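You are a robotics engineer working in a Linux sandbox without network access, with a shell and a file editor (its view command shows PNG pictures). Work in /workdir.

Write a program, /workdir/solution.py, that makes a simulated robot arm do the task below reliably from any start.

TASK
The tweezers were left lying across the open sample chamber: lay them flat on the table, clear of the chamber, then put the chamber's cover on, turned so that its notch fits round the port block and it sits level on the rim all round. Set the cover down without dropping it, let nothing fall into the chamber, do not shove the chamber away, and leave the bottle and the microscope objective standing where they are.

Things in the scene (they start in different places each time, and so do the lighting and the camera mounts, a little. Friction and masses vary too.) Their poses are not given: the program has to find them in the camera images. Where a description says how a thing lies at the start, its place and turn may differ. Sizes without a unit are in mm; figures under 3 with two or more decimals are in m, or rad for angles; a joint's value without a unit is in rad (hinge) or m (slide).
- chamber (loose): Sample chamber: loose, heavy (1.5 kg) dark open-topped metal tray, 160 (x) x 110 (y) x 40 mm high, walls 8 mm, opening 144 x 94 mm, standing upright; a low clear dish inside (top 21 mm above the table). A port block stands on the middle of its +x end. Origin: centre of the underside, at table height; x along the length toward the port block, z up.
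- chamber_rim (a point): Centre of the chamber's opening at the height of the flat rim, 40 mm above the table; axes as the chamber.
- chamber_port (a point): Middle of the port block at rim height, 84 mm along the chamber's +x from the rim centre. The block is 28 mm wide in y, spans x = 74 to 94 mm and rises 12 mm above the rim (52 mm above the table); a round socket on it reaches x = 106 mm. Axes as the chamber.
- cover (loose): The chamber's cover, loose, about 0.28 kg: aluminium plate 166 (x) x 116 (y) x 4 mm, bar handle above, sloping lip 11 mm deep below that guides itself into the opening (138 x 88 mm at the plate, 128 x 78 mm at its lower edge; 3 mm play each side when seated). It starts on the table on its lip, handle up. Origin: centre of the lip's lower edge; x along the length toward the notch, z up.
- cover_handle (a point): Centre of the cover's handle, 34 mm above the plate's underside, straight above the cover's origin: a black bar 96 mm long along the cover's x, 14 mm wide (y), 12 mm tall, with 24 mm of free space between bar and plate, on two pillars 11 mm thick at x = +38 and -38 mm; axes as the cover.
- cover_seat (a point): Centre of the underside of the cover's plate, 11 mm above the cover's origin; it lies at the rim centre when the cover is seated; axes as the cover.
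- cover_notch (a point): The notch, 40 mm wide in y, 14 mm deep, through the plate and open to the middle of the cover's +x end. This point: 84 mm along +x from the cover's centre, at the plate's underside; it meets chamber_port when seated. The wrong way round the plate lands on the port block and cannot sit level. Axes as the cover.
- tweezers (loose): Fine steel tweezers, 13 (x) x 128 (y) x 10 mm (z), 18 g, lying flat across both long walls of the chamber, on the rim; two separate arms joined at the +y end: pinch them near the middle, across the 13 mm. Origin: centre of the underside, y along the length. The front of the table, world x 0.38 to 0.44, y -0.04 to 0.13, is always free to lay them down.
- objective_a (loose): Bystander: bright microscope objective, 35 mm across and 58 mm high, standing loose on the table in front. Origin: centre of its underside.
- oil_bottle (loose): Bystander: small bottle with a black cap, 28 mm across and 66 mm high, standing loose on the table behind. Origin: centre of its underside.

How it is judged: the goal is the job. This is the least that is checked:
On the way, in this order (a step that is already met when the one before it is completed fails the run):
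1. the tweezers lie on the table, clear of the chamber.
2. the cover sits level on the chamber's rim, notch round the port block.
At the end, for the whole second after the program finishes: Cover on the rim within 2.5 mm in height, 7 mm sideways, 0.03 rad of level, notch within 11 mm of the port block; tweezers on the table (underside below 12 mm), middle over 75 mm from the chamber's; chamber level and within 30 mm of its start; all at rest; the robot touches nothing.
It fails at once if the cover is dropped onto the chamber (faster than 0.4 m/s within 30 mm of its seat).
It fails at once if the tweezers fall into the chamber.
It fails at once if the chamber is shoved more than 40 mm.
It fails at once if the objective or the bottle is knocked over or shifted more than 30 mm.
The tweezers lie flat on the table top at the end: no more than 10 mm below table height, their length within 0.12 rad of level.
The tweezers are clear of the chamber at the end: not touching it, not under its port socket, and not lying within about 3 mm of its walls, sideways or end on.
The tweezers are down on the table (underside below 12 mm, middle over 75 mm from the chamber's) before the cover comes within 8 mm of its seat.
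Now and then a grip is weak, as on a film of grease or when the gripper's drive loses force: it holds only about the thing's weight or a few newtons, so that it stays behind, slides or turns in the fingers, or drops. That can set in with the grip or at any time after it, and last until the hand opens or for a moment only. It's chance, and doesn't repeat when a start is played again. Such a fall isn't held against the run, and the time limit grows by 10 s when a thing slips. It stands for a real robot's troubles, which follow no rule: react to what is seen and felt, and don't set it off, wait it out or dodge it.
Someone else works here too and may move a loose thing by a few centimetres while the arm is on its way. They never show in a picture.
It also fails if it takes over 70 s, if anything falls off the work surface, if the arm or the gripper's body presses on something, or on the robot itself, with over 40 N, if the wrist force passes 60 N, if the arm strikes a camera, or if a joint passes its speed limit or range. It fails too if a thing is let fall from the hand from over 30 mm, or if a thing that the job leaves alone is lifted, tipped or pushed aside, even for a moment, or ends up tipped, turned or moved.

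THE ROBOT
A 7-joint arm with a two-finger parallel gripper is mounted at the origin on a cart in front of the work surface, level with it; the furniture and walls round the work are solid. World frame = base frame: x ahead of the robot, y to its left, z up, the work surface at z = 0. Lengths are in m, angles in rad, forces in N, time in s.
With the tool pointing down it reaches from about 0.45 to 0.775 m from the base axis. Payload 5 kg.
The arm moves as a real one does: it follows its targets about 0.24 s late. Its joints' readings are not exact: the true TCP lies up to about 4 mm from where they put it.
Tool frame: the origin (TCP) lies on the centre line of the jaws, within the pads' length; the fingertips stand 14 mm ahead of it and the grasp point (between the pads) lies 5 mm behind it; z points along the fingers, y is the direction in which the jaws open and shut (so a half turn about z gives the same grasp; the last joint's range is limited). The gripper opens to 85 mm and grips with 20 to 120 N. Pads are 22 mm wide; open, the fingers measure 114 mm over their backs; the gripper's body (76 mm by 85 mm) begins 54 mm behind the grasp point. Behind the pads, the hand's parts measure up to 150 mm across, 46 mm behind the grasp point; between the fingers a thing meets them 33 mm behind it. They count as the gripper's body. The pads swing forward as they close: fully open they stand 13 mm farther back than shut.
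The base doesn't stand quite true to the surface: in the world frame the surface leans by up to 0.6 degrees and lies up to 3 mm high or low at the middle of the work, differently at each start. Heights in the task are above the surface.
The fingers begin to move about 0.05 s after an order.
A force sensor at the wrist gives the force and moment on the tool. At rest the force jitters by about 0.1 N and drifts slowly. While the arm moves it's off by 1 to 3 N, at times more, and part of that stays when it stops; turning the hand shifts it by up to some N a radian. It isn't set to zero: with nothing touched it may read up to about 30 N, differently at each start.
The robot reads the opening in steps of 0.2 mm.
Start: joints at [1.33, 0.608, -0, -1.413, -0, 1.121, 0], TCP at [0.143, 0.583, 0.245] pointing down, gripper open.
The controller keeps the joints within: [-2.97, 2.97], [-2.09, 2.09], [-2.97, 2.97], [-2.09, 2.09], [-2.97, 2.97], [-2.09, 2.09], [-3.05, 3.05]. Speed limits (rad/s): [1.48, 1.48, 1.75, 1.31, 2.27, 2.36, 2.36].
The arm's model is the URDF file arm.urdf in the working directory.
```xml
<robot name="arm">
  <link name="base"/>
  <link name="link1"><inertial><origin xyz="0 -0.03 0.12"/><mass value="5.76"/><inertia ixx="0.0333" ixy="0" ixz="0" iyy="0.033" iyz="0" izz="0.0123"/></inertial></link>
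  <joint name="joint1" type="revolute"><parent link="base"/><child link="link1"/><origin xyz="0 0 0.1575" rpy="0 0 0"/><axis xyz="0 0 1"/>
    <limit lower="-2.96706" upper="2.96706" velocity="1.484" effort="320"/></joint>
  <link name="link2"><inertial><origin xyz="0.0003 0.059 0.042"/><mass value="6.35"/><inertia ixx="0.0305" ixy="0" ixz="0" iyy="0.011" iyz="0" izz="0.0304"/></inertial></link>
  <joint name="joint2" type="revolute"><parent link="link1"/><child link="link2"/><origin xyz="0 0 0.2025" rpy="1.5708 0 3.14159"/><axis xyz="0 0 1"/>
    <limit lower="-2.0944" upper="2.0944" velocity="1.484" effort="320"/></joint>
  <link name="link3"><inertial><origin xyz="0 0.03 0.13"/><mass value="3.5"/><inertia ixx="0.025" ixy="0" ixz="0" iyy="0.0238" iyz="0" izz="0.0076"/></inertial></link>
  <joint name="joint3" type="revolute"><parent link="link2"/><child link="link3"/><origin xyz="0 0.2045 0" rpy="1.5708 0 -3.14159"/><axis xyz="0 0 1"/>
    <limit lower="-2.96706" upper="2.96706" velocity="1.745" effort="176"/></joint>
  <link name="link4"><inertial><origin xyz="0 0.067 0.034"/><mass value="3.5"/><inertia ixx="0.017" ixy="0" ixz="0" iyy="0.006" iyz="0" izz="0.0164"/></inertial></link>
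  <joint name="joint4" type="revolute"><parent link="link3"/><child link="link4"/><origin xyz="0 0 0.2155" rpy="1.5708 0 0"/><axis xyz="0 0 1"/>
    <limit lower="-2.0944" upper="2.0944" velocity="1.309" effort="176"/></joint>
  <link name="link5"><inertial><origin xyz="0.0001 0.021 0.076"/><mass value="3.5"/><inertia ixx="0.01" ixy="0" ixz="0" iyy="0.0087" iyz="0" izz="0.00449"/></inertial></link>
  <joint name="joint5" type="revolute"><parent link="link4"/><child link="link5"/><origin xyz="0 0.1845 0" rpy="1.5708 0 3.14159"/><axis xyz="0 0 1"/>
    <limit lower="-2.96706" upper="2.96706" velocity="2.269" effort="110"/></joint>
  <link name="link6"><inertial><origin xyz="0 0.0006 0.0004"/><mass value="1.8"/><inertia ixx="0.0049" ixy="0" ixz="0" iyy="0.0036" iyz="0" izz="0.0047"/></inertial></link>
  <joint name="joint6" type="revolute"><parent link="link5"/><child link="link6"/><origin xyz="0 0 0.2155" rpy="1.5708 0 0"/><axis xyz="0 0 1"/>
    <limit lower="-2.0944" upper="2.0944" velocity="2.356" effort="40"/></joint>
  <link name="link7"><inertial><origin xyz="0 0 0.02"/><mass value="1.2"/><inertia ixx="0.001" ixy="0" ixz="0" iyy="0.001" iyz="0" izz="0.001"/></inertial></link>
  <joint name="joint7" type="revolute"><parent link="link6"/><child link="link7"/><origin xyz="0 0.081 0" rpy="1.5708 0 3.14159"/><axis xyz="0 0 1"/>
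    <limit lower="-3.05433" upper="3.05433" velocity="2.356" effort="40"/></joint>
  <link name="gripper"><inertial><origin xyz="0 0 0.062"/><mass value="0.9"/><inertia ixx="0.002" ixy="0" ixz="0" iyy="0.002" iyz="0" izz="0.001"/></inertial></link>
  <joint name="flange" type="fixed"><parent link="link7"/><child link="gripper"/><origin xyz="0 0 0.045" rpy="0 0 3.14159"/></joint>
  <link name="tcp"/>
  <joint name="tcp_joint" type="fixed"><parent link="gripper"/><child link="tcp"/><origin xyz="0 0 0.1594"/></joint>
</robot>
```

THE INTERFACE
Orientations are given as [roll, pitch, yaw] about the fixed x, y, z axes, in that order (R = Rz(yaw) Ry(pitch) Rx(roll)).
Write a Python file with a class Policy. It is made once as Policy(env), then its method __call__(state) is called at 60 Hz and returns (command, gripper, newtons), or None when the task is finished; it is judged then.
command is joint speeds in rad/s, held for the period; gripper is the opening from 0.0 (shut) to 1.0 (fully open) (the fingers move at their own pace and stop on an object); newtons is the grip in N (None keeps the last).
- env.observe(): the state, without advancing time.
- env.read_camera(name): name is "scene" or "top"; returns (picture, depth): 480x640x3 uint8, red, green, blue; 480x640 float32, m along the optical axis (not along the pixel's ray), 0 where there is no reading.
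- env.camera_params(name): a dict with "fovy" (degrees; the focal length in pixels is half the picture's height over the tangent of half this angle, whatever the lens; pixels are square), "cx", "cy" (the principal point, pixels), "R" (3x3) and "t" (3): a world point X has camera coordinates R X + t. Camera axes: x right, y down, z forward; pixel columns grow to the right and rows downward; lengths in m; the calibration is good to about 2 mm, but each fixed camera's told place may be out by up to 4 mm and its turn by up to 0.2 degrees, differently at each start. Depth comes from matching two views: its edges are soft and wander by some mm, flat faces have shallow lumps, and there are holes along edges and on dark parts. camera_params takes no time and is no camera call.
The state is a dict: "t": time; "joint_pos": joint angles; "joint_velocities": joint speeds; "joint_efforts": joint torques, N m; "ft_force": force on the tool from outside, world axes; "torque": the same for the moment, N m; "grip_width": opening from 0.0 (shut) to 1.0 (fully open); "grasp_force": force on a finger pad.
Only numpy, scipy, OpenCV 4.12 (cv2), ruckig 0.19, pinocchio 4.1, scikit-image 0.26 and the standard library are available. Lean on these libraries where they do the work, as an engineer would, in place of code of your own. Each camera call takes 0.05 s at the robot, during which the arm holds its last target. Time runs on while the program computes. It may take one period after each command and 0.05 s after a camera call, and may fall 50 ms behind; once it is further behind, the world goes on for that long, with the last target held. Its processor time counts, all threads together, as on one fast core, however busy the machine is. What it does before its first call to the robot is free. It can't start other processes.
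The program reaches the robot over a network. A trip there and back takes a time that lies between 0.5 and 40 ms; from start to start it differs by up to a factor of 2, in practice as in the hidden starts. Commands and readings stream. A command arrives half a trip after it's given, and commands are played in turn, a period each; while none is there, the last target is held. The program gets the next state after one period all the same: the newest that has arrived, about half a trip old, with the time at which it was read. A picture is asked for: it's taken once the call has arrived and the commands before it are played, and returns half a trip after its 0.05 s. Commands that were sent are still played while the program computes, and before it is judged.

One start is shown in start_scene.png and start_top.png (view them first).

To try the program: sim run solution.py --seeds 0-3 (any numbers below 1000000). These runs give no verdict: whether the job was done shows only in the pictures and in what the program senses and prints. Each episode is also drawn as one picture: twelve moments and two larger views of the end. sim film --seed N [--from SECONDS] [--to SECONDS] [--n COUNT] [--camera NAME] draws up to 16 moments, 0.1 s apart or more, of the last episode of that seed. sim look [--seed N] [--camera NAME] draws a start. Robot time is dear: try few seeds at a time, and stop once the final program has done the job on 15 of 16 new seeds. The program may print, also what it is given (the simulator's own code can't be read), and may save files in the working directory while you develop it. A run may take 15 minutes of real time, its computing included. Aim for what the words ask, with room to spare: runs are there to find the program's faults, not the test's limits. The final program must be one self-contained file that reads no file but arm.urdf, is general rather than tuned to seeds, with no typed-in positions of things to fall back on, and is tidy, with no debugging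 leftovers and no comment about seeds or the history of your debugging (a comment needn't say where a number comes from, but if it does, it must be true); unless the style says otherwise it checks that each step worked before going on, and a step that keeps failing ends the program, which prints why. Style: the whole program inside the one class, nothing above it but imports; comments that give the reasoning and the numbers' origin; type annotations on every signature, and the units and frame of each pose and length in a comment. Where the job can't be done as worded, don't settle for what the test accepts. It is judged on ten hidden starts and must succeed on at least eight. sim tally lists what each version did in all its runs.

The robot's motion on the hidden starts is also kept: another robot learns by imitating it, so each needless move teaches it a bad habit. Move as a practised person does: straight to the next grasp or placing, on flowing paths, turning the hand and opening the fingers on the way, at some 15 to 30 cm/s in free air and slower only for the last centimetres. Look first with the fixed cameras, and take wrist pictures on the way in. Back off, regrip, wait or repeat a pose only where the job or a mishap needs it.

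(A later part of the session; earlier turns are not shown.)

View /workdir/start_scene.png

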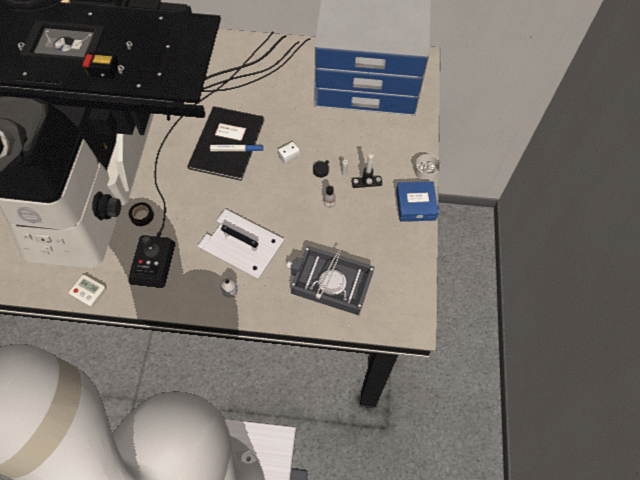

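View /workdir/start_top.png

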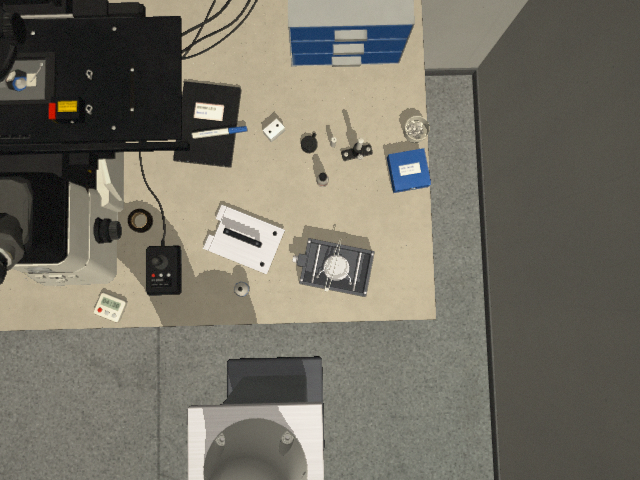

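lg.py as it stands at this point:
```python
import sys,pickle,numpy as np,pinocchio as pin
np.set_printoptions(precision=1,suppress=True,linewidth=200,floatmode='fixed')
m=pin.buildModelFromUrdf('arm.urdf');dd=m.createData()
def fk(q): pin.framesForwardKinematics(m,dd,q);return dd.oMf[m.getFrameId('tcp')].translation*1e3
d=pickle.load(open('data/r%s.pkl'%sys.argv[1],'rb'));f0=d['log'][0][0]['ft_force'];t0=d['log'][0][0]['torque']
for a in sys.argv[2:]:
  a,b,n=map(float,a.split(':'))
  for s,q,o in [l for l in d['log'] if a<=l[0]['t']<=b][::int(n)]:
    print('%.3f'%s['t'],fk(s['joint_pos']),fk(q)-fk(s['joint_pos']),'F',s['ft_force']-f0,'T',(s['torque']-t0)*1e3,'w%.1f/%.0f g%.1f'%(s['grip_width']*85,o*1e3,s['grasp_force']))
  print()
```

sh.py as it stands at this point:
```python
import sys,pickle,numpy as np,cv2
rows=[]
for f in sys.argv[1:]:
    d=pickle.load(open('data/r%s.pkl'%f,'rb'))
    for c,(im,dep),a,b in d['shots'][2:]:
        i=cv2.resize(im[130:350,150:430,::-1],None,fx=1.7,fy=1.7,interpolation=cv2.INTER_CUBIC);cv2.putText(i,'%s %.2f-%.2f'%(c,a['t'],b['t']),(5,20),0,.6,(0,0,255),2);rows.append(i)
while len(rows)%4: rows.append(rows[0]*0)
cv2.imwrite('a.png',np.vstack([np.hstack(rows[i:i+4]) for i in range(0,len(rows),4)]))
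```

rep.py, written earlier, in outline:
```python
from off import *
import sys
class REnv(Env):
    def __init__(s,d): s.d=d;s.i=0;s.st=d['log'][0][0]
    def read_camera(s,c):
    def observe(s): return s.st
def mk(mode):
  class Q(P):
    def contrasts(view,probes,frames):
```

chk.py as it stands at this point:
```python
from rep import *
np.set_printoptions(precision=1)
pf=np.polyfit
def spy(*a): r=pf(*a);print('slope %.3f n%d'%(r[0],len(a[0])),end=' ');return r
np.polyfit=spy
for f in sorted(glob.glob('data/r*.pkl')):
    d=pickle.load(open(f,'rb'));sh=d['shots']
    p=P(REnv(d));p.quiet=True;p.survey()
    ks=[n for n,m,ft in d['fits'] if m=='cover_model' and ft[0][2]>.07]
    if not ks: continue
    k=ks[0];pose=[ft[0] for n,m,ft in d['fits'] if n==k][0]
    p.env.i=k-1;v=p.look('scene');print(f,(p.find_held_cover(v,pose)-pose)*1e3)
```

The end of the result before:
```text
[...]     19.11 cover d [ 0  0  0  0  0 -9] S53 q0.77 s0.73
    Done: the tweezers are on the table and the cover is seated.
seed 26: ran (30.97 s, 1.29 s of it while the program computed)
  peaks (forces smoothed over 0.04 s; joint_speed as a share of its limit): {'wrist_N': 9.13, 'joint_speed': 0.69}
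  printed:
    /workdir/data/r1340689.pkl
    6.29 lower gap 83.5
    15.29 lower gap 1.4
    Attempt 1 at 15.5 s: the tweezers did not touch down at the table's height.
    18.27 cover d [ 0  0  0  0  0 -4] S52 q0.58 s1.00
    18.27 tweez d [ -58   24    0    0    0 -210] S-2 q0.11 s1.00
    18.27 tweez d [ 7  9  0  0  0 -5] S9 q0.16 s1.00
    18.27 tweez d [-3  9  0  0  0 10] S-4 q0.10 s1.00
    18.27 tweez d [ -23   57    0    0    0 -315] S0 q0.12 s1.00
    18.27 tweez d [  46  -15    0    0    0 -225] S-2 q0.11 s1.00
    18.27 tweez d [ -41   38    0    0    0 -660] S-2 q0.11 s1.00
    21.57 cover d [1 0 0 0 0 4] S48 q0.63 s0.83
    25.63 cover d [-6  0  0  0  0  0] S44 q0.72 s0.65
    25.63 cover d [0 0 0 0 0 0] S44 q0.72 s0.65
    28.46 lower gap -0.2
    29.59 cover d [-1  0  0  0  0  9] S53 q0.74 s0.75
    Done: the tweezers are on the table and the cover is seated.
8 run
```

```bash
cd /workdir; python lg.py 1345567 5.3:6.5:3 8.2:9.3:4 10.9:11.9:5 13.0:13.5:2| cut -c1-130; python lg.py 1339675 5.3:6.5:3| cut -c1-130; python lg.py 1347517 22.4:23.4:3 27.8:28.2:2 | cut -c1-130; python sh.py 1339675 1345567; cp a.png b.png; python sh.py 1340689 1347517
```

View /workdir/b.png

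```text
5.300 [ 559.2 -243.2   65.6] [-0.2 -0.2 -9.8] F [-0.4  0.1 -0.8] T [ -30.6 -113.7 -122.2] w49.9/50 g0.0
5.350 [ 559.1 -243.2   62.6] [-0.1 -0.1 -6.8] F [-0.3  0.1 -0.5] T [ -39.7 -110.0 -122.9] w49.9/50 g0.0
5.400 [ 559.1 -243.2   60.5] [-0.1 -0.1 -4.7] F [-0.0  0.0 -0.6] T [ -35.2 -108.1 -126.0] w49.9/0 g0.0
5.450 [ 559.1 -243.3   59.1] [-0.0 -0.1 -3.3] F [-0.4  0.2 -0.2] T [ -34.2 -105.3 -120.4] w49.9/0 g0.0
5.500 [ 559.0 -243.3   58.0] [-0.0 -0.1 -2.2] F [-0.2  0.1 -0.6] T [ -31.4 -109.4 -123.2] w48.5/0 g0.0
5.550 [ 559.0 -243.3   57.3] [-0.0 -0.0 -1.5] F [-0.5  0.3 -0.7] T [ -34.6 -112.6 -122.1] w41.7/0 g0.0
5.600 [ 559.0 -243.3   56.8] [-0.0 -0.1 -1.0] F [-0.4  0.2 -0.5] T [ -42.7 -105.1 -129.1] w34.3/0 g0.0
5.650 [ 559.0 -243.3   56.5] [ 0.0 -0.0 -0.7] F [-0.4  0.1 -0.4] T [ -27.6 -111.7 -126.7] w26.8/0 g0.0
5.700 [ 559.0 -243.3   56.3] [ 0.0  0.0 -0.5] F [-0.4  0.1 -0.2] T [ -32.2 -119.2 -129.7] w19.4/0 g0.0
5.750 [ 559.0 -243.3   56.1] [-0.0 -0.0 -0.3] F [ 0.5 -0.2 -0.1] T [ -40.0 -156.9 -115.8] w11.9/0 g2.7
5.800 [ 559.0 -243.3   56.1] [-0.0 -0.0 -0.3] F [-0.9  0.4  2.7] T [  27.1  -26.5 -113.9] w10.7/0 g26.7
5.850 [ 559.0 -243.3   56.0] [-0.0  0.0 -0.2] F [-1.0  0.5  3.5] T [  66.4   21.6 -112.2] w10.7/0 g26.8
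5.900 [ 559.1 -243.4   56.0] [-0.0  0.0  0.4] F [-1.1  0.5  4.0] T [  79.8   51.6 -103.2] w10.7/0 g26.9
5.950 [ 559.0 -243.4   56.0] [-0.0  0.0  2.2] F [-0.5 -0.3  1.6] T [ -87.3  -85.8 -125.1] w10.7/0 g26.7
6.000 [ 559.0 -243.4   56.0] [-0.0  0.0  6.0] F [-0.4 -0.4  0.9] T [ -77.2 -115.3 -119.3] w11.0/0 g21.4
6.050 [ 559.0 -243.3   56.1] [ 0.0  0.0 11.4] F [-0.4 -0.1 -0.7] T [ -33.5 -110.8 -124.3] w12.1/0 g3.4
6.100 [ 558.9 -243.3   56.6] [ 0.1 -0.0 17.6] F [-0.3 -0.1 -1.1] T [ -42.5 -111.8 -125.0] w12.3/0 g0.8
6.150 [ 558.9 -243.3   58.0] [ 0.1 -0.1 23.4] F [-0.4  0.0 -1.3] T [ -29.0 -112.7 -126.9] w12.3/0 g0.2
6.200 [ 558.9 -243.2   60.3] [ 0.1 -0.1 27.8] F [-0.3 -0.1 -1.3] T [ -29.6 -103.5 -118.4] w12.1/0 g0.1
6.250 [ 559.0 -243.2   63.8] [-0.2  0.4 30.0] F [-0.3 -0.0 -1.1] T [ -37.0 -108.0 -117.4] w9.8/0 g0.0
6.300 [ 559.0 -243.2   68.2] [-0.6  1.4 28.4] F [-0.7 -0.1 -1.1] T [ -32.7 -109.9 -129.4] w2.5/45 g0.0
6.350 [ 559.1 -243.2   73.2] [-0.7  1.3 23.6] F [-0.3 -0.1  0.1] T [ -42.2 -113.0 -125.3] w0.0/45 g0.0
6.400 [ 559.1 -243.1   78.5] [-0.7  1.2 19.6] F [-0.1 -0.5  0.3] T [ -43.9 -113.0 -120.6] w1.4/45 g0.0
6.450 [ 559.0 -242.9   83.3] [-0.6  1.0 17.9] F [-0.1  0.1  0.5] T [ -34.8 -105.8 -124.9] w8.4/45 g0.0
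6.500 [ 558.9 -242.6   87.2] [-0.5  0.8 19.2] F [-0.0  0.4  0.3] T [ -31.5 -110.5 -127.0] w15.8/45 g0.0

8.208 [ 559.1 -243.2   63.5] [-0.1 -0.1 -7.7] F [-0.2  0.2 -1.1] T [ -31.1 -107.7 -120.9] w49.9/50 g0.0
8.275 [ 559.1 -243.2   60.5] [-0.1 -0.1 -4.7] F [-0.4  0.1 -0.6] T [ -30.5 -106.8 -115.9] w49.9/0 g0.0
8.342 [ 559.0 -243.3   58.7] [-0.0 -0.1 -2.8] F [-0.7 -0.0 -0.3] T [ -32.2 -113.5 -131.5] w49.9/0 g0.0
8.408 [ 559.0 -243.3   57.5] [-0.0 -0.0 -1.7] F [-0.2  0.1 -0.3] T [ -25.7 -113.7 -122.3] w44.1/0 g0.0
8.475 [ 559.0 -243.3   56.8] [-0.0 -0.0 -1.0] F [-0.2  0.1 -0.5] T [ -28.0 -109.2 -126.1] w34.3/0 g0.0
8.542 [ 559.0 -243.3   56.4] [-0.0 -0.1 -0.6] F [-0.3  0.0 -0.4] T [ -29.0 -110.8 -116.1] w24.3/0 g0.0
8.608 [ 559.0 -243.3   56.2] [-0.0 -0.0 -0.4] F [-0.3  0.2 -0.3] T [ -28.2 -107.3 -124.4] w14.4/0 g0.0
8.675 [ 559.0 -243.3   56.1] [ 0.0 -0.0 -0.2] F [-0.7  0.3  2.5] T [  20.8   -9.9 -114.6] w10.7/0 g26.7
8.742 [ 559.0 -243.3   56.0] [-0.0 -0.0 -0.1] F [-1.0  0.6  3.4] T [  56.9   41.2 -118.1] w10.7/0 g26.8
8.808 [ 559.0 -243.3   56.0] [-0.0  0.0  1.4] F [-0.1 -0.3  1.6] T [ -99.8 -128.8 -128.7] w10.7/0 g26.6
8.875 [ 559.0 -243.4   56.0] [-0.0  0.1  6.0] F [-0.3 -0.1  1.1] T [ -82.9 -107.5 -122.6] w11.0/0 g21.4
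8.942 [ 559.0 -243.3   56.2] [ 0.0 -0.0 13.5] F [-0.3  0.2 -0.9] T [ -37.8 -108.4 -122.6] w12.1/0 g1.2
9.008 [ 559.0 -243.3   57.4] [ 0.0 -0.1 21.6] F [-0.6 -0.2 -1.1] T [ -37.1 -103.9 -112.6] w12.1/0 g0.7
9.075 [ 558.9 -243.2   60.3] [ 0.1 -0.1 27.8] F [-0.6 -0.1 -1.3] T [ -42.7  -98.8 -126.0] w11.9/0 g0.6
9.142 [ 559.0 -243.2   65.1] [-0.2  0.4 28.7] F [-0.8  0.0 -1.1] T [ -37.0 -104.1 -131.2] w3.0/45 g0.0
9.208 [ 559.1 -243.2   71.5] [-0.3  0.4 22.8] F [-0.4  0.1 -0.4] T [ -34.3 -106.5 -118.8] w0.0/45 g0.0
9.275 [ 559.1 -243.2   78.3] [-0.3  0.4 18.9] F [-0.9 -0.1  0.4] T [ -26.5 -107.3 -129.9] w6.0/45 g0.0

10.908 [ 559.3 -243.2   74.7] [ -0.3  -0.1 -18.9] F [-0.7  0.3 -0.9] T [ -40.1 -110.9 -125.3] w49.9/50 g0.0
10.992 [ 559.2 -243.2   66.8] [ -0.2  -0.2 -11.0] F [-0.5 -0.2 -1.2] T [ -27.1 -115.7 -124.8] w49.9/50 g0.0
11.075 [ 559.1 -243.2   61.9] [-0.1 -0.1 -6.0] F [-0.1 -0.1 -0.5] T [ -33.6 -106.8 -120.4] w49.9/50 g0.0
11.158 [ 559.0 -243.3   59.0] [-0.0 -0.1 -3.2] F [-0.2 -0.1 -0.3] T [ -32.1 -110.4 -131.8] w49.9/0 g0.0
11.242 [ 559.0 -243.3   57.5] [ 0.0 -0.1 -1.7] F [-0.2 -0.1 -0.2] T [ -32.4 -117.1 -128.9] w44.1/0 g0.0
11.325 [ 559.0 -243.3   56.7] [ 0.0 -0.0 -0.9] F [-0.1  0.4 -0.1] T [ -31.2 -113.3 -124.8] w31.9/0 g0.0
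11.408 [ 559.0 -243.3   56.3] [-0.0 -0.0 -0.5] F [-0.0  0.4 -0.2] T [ -29.6 -111.6 -125.4] w19.4/0 g0.0
11.492 [ 559.0 -243.3   56.1] [-0.0 -0.0 -0.3] F [-0.6  0.4  1.9] T [  10.7  -50.3 -123.6] w10.7/0 g26.6
11.575 [ 559.0 -243.3   56.0] [-0.0 -0.0 -0.1] F [-0.8  0.7  3.4] T [  47.1   29.4 -117.5] w10.7/0 g26.7
11.658 [ 559.0 -243.3   56.0] [-0.0 -0.0  2.2] F [-1.1  0.8  4.0] T [  58.2   81.9 -121.9] w10.7/0 g26.8
11.742 [ 559.0 -243.3   56.1] [0.0 0.0 9.4] F [-0.9  0.5  1.9] T [   8.1    0.1 -118.1] w10.7/0 g26.6
11.825 [ 559.0 -243.3   57.0] [ 0.0 -0.1 19.6] F [-0.2  0.1 -1.1] T [ -27.1 -108.4 -125.9] w10.7/0 g26.3

13.008 [492.0 -83.8 100.1] [-32.1  69.0  -0.1] F [-0.5 -1.1 -0.4] T [ 13.8 -70.6 -83.7] w10.7/0 g26.3
13.042 [488.3 -75.3 100.1] [-30.9  66.3  -0.1] F [-0.5  0.6 -0.7] T [  9.8 -72.6 -74.4] w10.7/0 g26.3
13.075 [484.6 -66.8 100.1] [-29.4  62.9  -0.2] F [ 0.2  1.1 -0.6] T [ 24.5 -57.8 -79.8] w10.7/0 g26.3
13.108 [481.0 -58.5 100.0] [-27.5  58.6  -0.6] F [-0.4  1.0 -1.4] T [ 39.7 -62.2 -79.0] w10.7/0 g26.3
13.142 [477.4 -50.4 100.0] [-25.4  53.7  -1.6] F [ 0.2  1.7 -1.3] T [ 61.1 -54.2 -68.4] w10.7/0 g26.3
13.175 [474.0 -42.6 100.0] [-22.9  48.1  -3.4] F [ 0.6  1.7 -0.7] T [ 59.8 -48.6 -73.7] w10.7/0 g26.3
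13.208 [470.8 -35.4 100.0] [-20.3  42.3  -6.1] F [-0.1  1.4 -0.0] T [ 80.0 -36.7 -71.6] w10.7/0 g26.3
13.242 [467.7 -28.6  99.9] [-17.6  36.3  -9.8] F [-0.8  1.6  0.3] T [ 84.2 -34.4 -71.2] w10.7/0 g26.3
13.275 [464.9 -22.5  99.7] [-14.9  30.4 -14.2] F [-1.2  1.5 -0.0] T [ 88.7 -29.6 -75.6] w10.7/0 g26.3
13.308 [462.4 -17.0  99.2] [-12.4  25.0 -19.0] F [-1.2  1.9 -0.4] T [104.5 -21.6 -72.4] w10.7/0 g26.3
13.342 [460.2 -12.2  98.4] [ -5.7  12.1 -12.3] F [-1.2  2.0  0.2] T [ 97.1 -27.9 -67.0] w10.7/0 g26.3
13.375 [458.3  -8.2  97.1] [ 1.9 -3.9  1.3] F [-0.9  1.6  0.8] T [ 90.1 -22.1 -69.5] w10.7/0 g26.3
13.408 [456.7  -4.8  95.3] [ 3.3 -6.9  3.1] F [-1.4  1.6  1.1] T [ 90.3 -30.4 -65.2] w10.7/0 g26.3
13.442 [455.4  -2.2  93.1] [ 4.2 -8.6  5.2] F [-1.6  3.6 -2.3] T [209.4  22.7 -64.8] w10.7/0 g26.3
13.475 [454.8  -1.1  91.9] [ 4.3 -8.4  6.5] F [-1.5  3.6 -3.1] T [210.9  32.8 -60.0] w10.7/0 g26.3

5.308 [ 606.7 -236.3   66.4] [ -0.1  -0.1 -10.1] F [ 2.1  1.3 -0.9] T [296.5  63.1 118.9] w49.9/50 g0.0
5.358 [ 606.7 -236.3   63.4] [-0.1 -0.1 -7.1] F [ 2.0  1.0 -0.8] T [297.0  72.7 121.6] w49.9/50 g0.0
5.408 [ 606.6 -236.3   61.2] [-0.0 -0.1 -4.9] F [ 1.9  0.7 -0.4] T [296.4  66.9 110.5] w49.9/0 g0.0
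5.458 [ 606.6 -236.4   59.7] [ 0.0 -0.0 -3.4] F [ 1.7  1.2 -0.5] T [294.1  68.9 116.6] w49.9/0 g0.0
5.508 [ 606.6 -236.4   58.6] [-0.0 -0.1 -2.3] F [ 1.5  1.3 -0.6] T [287.8  64.2 119.1] w47.6/0 g0.0
5.558 [ 606.6 -236.4   57.9] [-0.0 -0.0 -1.6] F [ 1.6  1.0 -0.4] T [290.9  59.3 116.8] w40.5/0 g0.0
5.608 [ 606.6 -236.4   57.4] [ 0.0 -0.0 -1.1] F [ 1.7  1.0 -0.5] T [291.5  64.3 118.7] w33.1/0 g0.0
5.658 [ 606.6 -236.4   57.0] [ 0.0 -0.0 -0.7] F [ 1.7  0.8 -0.3] T [289.5  66.2 119.4] w25.6/0 g0.0
5.708 [ 606.6 -236.4   56.8] [ 0.0 -0.0 -0.5] F [ 1.7  0.8 -0.0] T [279.3  69.5 116.3] w18.0/0 g0.0
5.758 [ 606.6 -236.4   56.6] [ 0.0 -0.0 -0.3] F [1.5 0.9 1.8] T [279.6 116.1 136.6] w10.9/0 g24.5
5.808 [ 606.6 -236.4   56.6] [-0.0  0.0 -0.3] F [1.1 1.1 2.8] T [335.8 204.0 127.5] w10.9/0 g26.9
5.858 [ 606.6 -236.4   56.5] [-0.0  0.0 -0.1] F [0.9 1.3 3.7] T [362.9 235.5 124.2] w10.9/0 g27.0
5.908 [ 606.6 -236.4   56.5] [-0.0  0.0  0.8] F [0.6 1.3 3.9] T [370.7 283.5 122.8] w10.9/0 g27.1
5.958 [ 606.7 -236.4   56.5] [-0.1  0.0  3.2] F [2.0 0.7 1.7] T [242.3  31.4 112.4] w10.9/0 g26.7
6.008 [ 606.7 -236.4   56.5] [-0.1  0.0  7.6] F [1.7 0.8 0.2] T [274.0  51.0 116.8] w11.6/0 g12.6
6.058 [ 606.6 -236.4   56.8] [ 0.0 -0.0 13.4] F [ 1.8  0.9 -0.7] T [289.2  66.5 117.0] w12.3/0 g1.8
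6.108 [ 606.5 -236.4   57.7] [ 0.1 -0.0 19.4] F [ 1.8  0.7 -0.9] T [287.1  66.0 126.0] w12.3/0 g0.8
6.158 [ 606.5 -236.3   59.5] [ 0.1 -0.1 24.6] F [ 1.5  0.5 -1.3] T [286.9  66.9 120.3] w12.3/0 g0.3
6.208 [ 606.5 -236.3   62.4] [-0.0 -0.0 28.1] F [ 1.4  0.5 -1.2] T [284.1  59.0 118.6] w11.6/0 g0.0
6.258 [ 606.6 -236.3   66.3] [-0.9  0.3 29.2] F [ 1.4  0.6 -0.4] T [286.9  75.5 125.8] w5.4/0 g0.0
6.308 [ 606.6 -236.4   71.1] [-0.9  0.3 24.5] F [ 1.9  1.1 -0.8] T [294.5  57.7 124.7] w0.2/45 g0.0
6.358 [ 606.6 -236.3   76.3] [-0.9  0.3 20.2] F [1.4 0.9 0.1] T [292.7  60.5 116.2] w0.5/45 g0.0
6.408 [ 606.5 -236.3   81.2] [-0.9  0.3 17.7] F [1.9 1.0 0.6] T [297.2  62.5 111.5] w7.2/45 g0.0
6.458 [ 606.4 -236.3   85.3] [-0.7  0.2 18.1] F [1.6 0.9 0.5] T [293.6  65.9 114.5] w14.5/45 g0.0

22.400 [462.8   5.3  39.8] [-0.0 -0.0 -1.2] F [ 2.1 -6.0 -0.3] T [  6.4  99.9 -88.4] w48.2/0 g0.0
22.450 [462.8   5.3  39.4] [ 0.0 -0.1 -0.8] F [ 2.1 -6.0 -0.4] T [  2.0  94.2 -78.0] w40.6/0 g0.0
22.500 [462.8   5.3  39.1] [-0.0 -0.0 -0.6] F [ 2.2 -6.0 -0.3] T [  6.0  93.9 -76.4] w33.1/0 g0.0
22.550 [462.8   5.3  39.0] [-0.0 -0.0 -0.4] F [ 2.1 -5.9 -0.2] T [  5.4  91.6 -78.9] w25.6/0 g0.0
22.600 [462.8   5.3  38.8] [-0.0 -0.0 -0.3] F [ 2.5 -6.9  1.6] T [-27.9 577.4 -62.8] w18.2/0 g1.9
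22.650 [462.8   5.3  38.8] [-0.0 -0.0 -0.2] F [ 0.2 -5.6  7.1] T [ 82.9 302.7 -86.0] w13.5/0 g28.1
22.700 [462.8   5.3  38.8] [-0.0 -0.0 -0.2] F [ 0.4 -5.7  7.9] T [ 43.1 422.8 -78.4] w13.5/0 g28.2
22.750 [462.8   5.3  38.8] [-0.0 -0.0  0.1] F [ 0.1 -5.7  9.0] T [ 40.2 490.6 -84.0] w13.5/0 g28.3
22.800 [462.8   5.3  38.8] [-0.0  0.0  1.4] F [-0.0 -5.9  9.9] T [ 36.5 534.9 -79.8] w13.5/0 g28.4
22.850 [462.8   5.3  38.7] [-0.0  0.0  4.5] F [ 1.4 -5.6  2.6] T [ 29.3 210.4 -81.4] w13.5/0 g27.6
22.900 [462.8   5.3  38.8] [-0.0 -0.0  9.7] F [ 1.9 -5.9 -0.1] T [  4.1 139.0 -84.0] w13.5/0 g27.3
22.950 [462.8   5.3  39.1] [ 0.0 -0.0 16.9] F [ 2.4 -5.7 -2.8] T [  2.4  55.5 -78.2] w13.5/0 g26.8
23.000 [462.7   5.3  39.9] [ 0.1  0.0 25.3] F [ 2.3 -5.9 -3.1] T [ -1.9  54.6 -80.0] w13.5/0 g26.0
23.050 [462.7   5.3  41.8] [ 0.1 -0.0 33.8] F [ 2.4 -5.7 -3.5] T [-12.5  34.7 -80.2] w13.5/0 g24.5
23.100 [462.7   5.3  45.0] [ 0.1 -0.1 41.3] F [ 2.6 -6.0 -3.8] T [ -6.1  73.8 -80.4] w13.3/0 g22.5
23.150 [462.7   5.4  49.7] [ 0.1 -0.2 47.0] F [ 2.2 -6.0 -3.9] T [  7.6 146.7 -84.1] w13.3/0 g24.3
23.200 [462.8   5.6  55.8] [ 0.0 -0.3 50.0] F [ 1.8 -6.3 -3.5] T [  8.0 151.0 -73.3] w13.1/0 g24.3
23.250 [462.9   5.7  63.1] [-0.0 -0.8 50.0] F [ 2.0 -6.1 -2.6] T [  2.5 147.0 -78.5] w12.1/0 g23.8
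23.300 [463.1   5.9  71.3] [ 0.1 -2.2 46.8] F [ 2.4 -5.9 -1.1] T [ 10.9  83.6 -80.7] w4.4/0 g0.0
23.350 [463.2   6.0  79.9] [-0.0 -2.3 38.1] F [ 1.4 -6.1 -0.6] T [  6.7 100.0 -84.8] w0.2/60 g0.0
23.400 [463.4   6.0  88.3] [-0.2 -2.2 28.7] F [ 1.8 -5.5  0.2] T [ 10.7  87.8 -84.1] w0.0/60 g0.0

27.817 [ 539.8 -281.7  122.1] [ 0.2 -0.6  0.1] F [ 0.5 -5.8 -3.2] T [  17.4   89.2 -266.9] w13.3/0 g26.6
27.850 [ 539.8 -281.8  122.1] [-0.1 -0.4 -0.2] F [ 0.4 -5.5 -3.4] T [  31.5   96.2 -277.0] w13.3/0 g26.6
27.883 [ 539.9 -281.9  122.1] [-0.8 -0.2 -0.9] F [ 0.3 -5.8 -3.3] T [  26.8   90.6 -275.8] w13.3/0 g26.6
27.917 [ 539.9 -282.0  122.1] [-1.6  0.0 -2.3] F [ 0.3 -5.7 -3.3] T [  29.1   96.7 -275.2] w13.3/0 g26.6
27.950 [ 539.9 -282.0  122.1] [-2.4  0.2 -4.5] F [ 0.4 -5.7 -3.3] T [  27.7   89.5 -275.0] w13.3/0 g26.6
27.983 [ 539.9 -282.1  122.1] [-2.9  0.4 -7.5] F [ 0.5 -5.8 -3.2] T [  20.0   77.7 -274.9] w13.3/0 g26.6
28.017 [ 539.8 -282.1  122.0] [ -3.1   0.4 -10.9] F [ 0.8 -5.6 -2.8] T [  25.1   70.3 -269.1] w13.3/0 g26.6
28.050 [ 539.6 -282.1  121.7] [ -2.9   0.4 -14.5] F [ 0.6 -5.7 -2.6] T [  22.9   74.5 -271.3] w13.3/0 g26.6
28.083 [ 539.4 -282.1  121.2] [ -2.7   0.4 -18.0] F [ 0.6 -6.1 -2.4] T [  25.2   71.4 -273.9] w13.3/0 g26.6
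28.117 [ 539.0 -282.1  120.3] [ -2.3   0.4 -20.9] F [ 0.9 -6.1 -2.1] T [  36.8   87.4 -268.2] w13.3/0 g26.6
28.150 [ 538.7 -282.0  119.0] [ 0.2 -0.0  0.7] F [ 0.6 -6.3 -1.7] T [  33.8   92.1 -274.4] w13.3/0 g26.6
28.183 [ 538.4 -281.9  117.4] [ 0.5 -0.1  2.4] F [ 0.5 -6.5 -1.9] T [  32.3   99.4 -273.7] w13.3/0 g26.6
```

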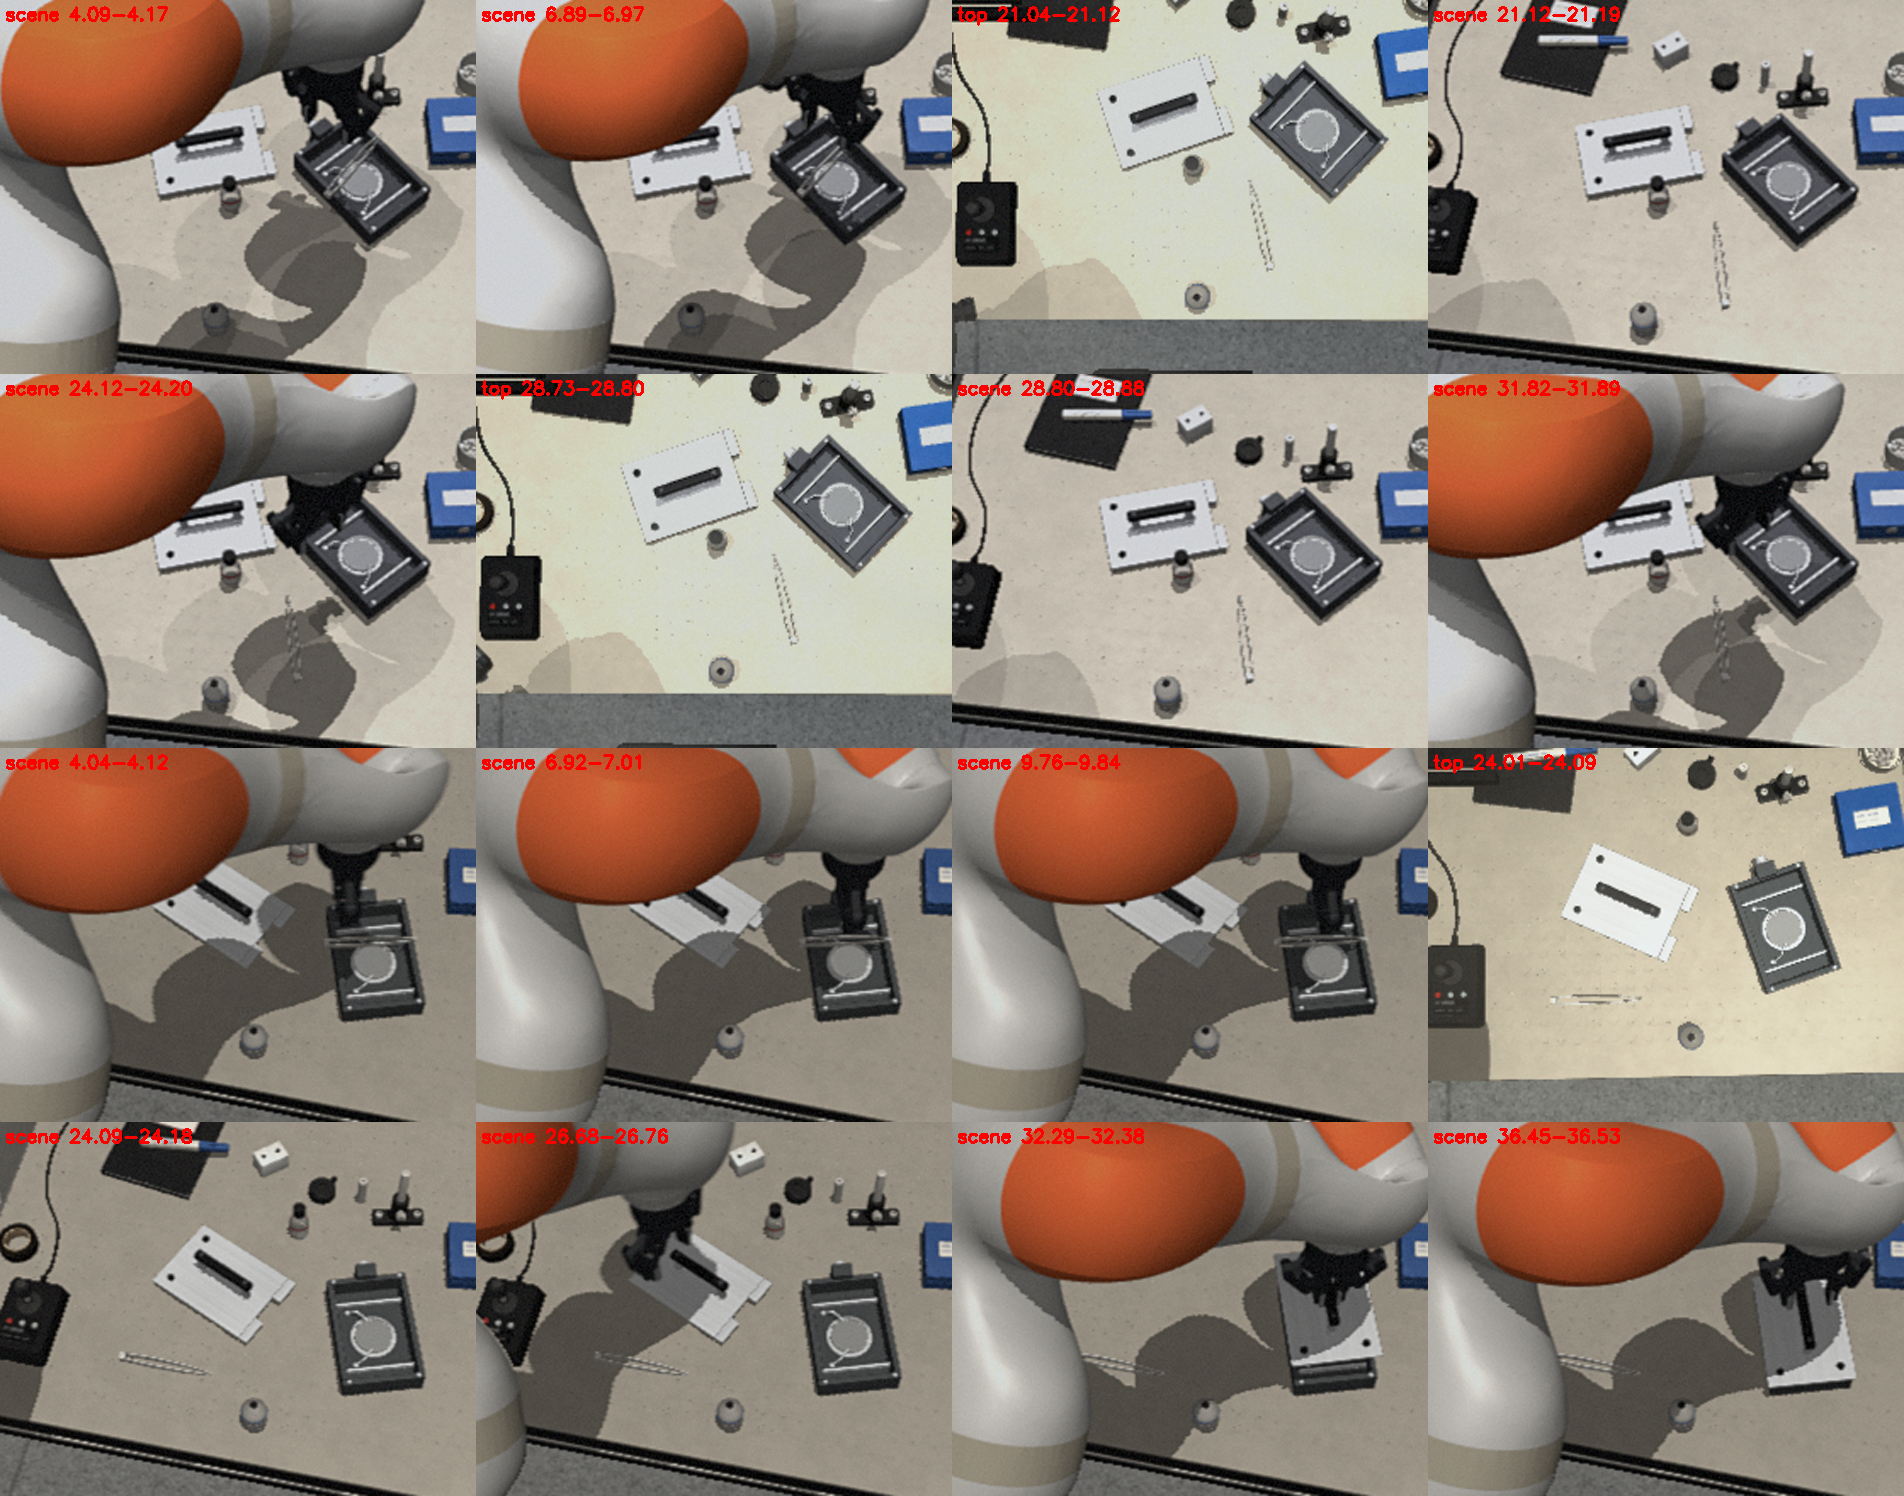

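```bash
cd /workdir; cat > twy.py <<'E'
from rep import *
np.set_printoptions(precision=0)
for f in sorted(glob.glob('data/r*.pkl')):
    d=pickle.load(open(f,'rb'));sh=d['shots']
    ks=[k for k in range(2,len(sh)) if sh[k][0]=='top']
    if not ks or 'fits' not in d or len(d['fits'][0][2])!=4: continue
    p=P(REnv(d));p.quiet=True;p.survey();p.env.i=ks[0];V=[p.look('top'),p.look('scene')]
    p.cover=p.follow(V[0],p.cover_model,p.cover)
    true=max([ft for n,m,ft in d['fits'] if n==ks[0]+2 and m[0]=='t'][:2],key=lambda f:f[1])[0]
    print(f)
    def A(v,g):
        v=p.fine_lines(v);return v._replace(light=v.light*g)
    def B(v,g):
        l=np.nan_to_num(v.light);m=cv2.medianBlur(np.clip(l*100+200,0,255).astype('u1'),9).astype('f4')/100-2
        return v._replace(light=cv2.GaussianBlur(abs(v.light-m),(3,3),.7)*g)
    def band(eye):
        return p.Probes(np.concatenate([p.edge([(s*4,62),(s*5,15),(s*4.5,-12),(s*2,-60)],6,3,0,-s*9) for s in(-1,1)]))
    for name,fl,model in[('A1',lambda v:A(v,1),p.tweezers_model),('A3',lambda v:A(v,3),p.tweezers_model),('B4',lambda v:B(v,4),band)]:
        W=[p.hide(p.hide(fl(v),p.chamber,(-.085,-.06,0),(.11,.06,.045)),p.cover,(-.088,-.063,0),(.088,.063,.02)) for v in V]
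        h=p.fit(W,model,true,x=(9,3),y=(10,5),yaw=(.08,.04))
        o=[p.fit(W,model,np.array([x,y,0,0,0,a]),x=(75,3),y=(75,5),yaw=(.72,.08)) for x,y in[(.45,.05),(.6,0),(.45,-.3),(.6,-.25),(.5,-.12)] for a in(0,1.57)]
        o=[a for a in o if np.linalg.norm(a.pose[:2]-true[:2])>.11];o=max(o,key=p.score_of)
        print('  ',name,(p.relative(true,h.pose)*1e3)[[0,1,5]],'S%.0f q%.2f'%h[1:3],'false S%.0f q%.2f s%.2f'%o[1:],o.pose[:2]*1e3)
    W=[p.fine_lines(v) for v in V]
    print('   empty rim',['S%.0f q%.2f'%p.fit(W,p.tweezers_model,p.compose(p.chamber,[0,0,.04,0,0,a]),x=(60,3),y=(30,5),yaw=(.72,.08))[1:3] for a in(0,1.57,3.14)])
E
python twy.py
```

```text
data/r1329235.pkl
   A1 [-0.  0.  0.] S20 q0.21 false S1 q0.18 s0.11 [526.  90.]
   A3 [-0. -0.  5.] S50 q0.36 false S6 q0.39 s0.11 [528.  87.]
   B4 [ 4. -1. -3.] S70 q0.55 false S31 q0.31 s1.00 [ 683. -175.]
   empty rim ['S9 q0.18', 'S6 q0.15', 'S7 q0.16']
data/r1339675.pkl
   A1 [0. 0. 2.] S13 q0.18 false S6 q0.65 s0.05 [613. -37.]
   A3 [0. 1. 7.] S35 q0.29 false S15 q0.32 s0.34 [591. -43.]
   B4 [ 5.  5. 17.] S78 q0.59 false S24 q0.52 s0.37 [ 614. -331.]
   empty rim ['S9 q0.18', 'S16 q0.20', 'S4 q0.14']
data/r1340689.pkl
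   A1 [ 0.  0. -2.] S9 q0.16 false S6 q0.41 s0.10 [503. 101.]
   A3 [  0.  -1. -15.] S32 q0.27 false S11 q0.61 s0.11 [510.  91.]
   B4 [-3.  5.  8.] S56 q0.46 false S22 q0.25 s1.00 [ 640. -334.]
   empty rim ['S8 q0.17', 'S7 q0.16', 'S8 q0.17']
data/r1345567.pkl
   A1 [-0. -0. -2.] S11 q0.17 false S1 q0.19 s0.04 [ 489. -270.]
   A3 [-0.  1.  0.] S33 q0.28 false S5 q0.29 s0.13 [ 558. -233.]
   B4 [ -3.   3. -15.] S80 q0.61 false S25 q0.32 s0.79 [ 646. -334.]
   empty rim ['S8 q0.16', 'S13 q0.19', 'S12 q0.19']
data/r1347517.pkl
   A1 [-0. -0.  0.] S27 q0.25 false S9 q0.56 s0.09 [ 578. -226.]
   A3 [-0.  1.  0.] S60 q0.40 false S14 q0.55 s0.16 [ 576. -222.]
   B4 [-2. 13. 35.] S69 q0.54 false S29 q0.49 s0.47 [477.  96.]
   empty rim ['S5 q0.15', 'S-1 q0.12', 'S0 q0.12']
```

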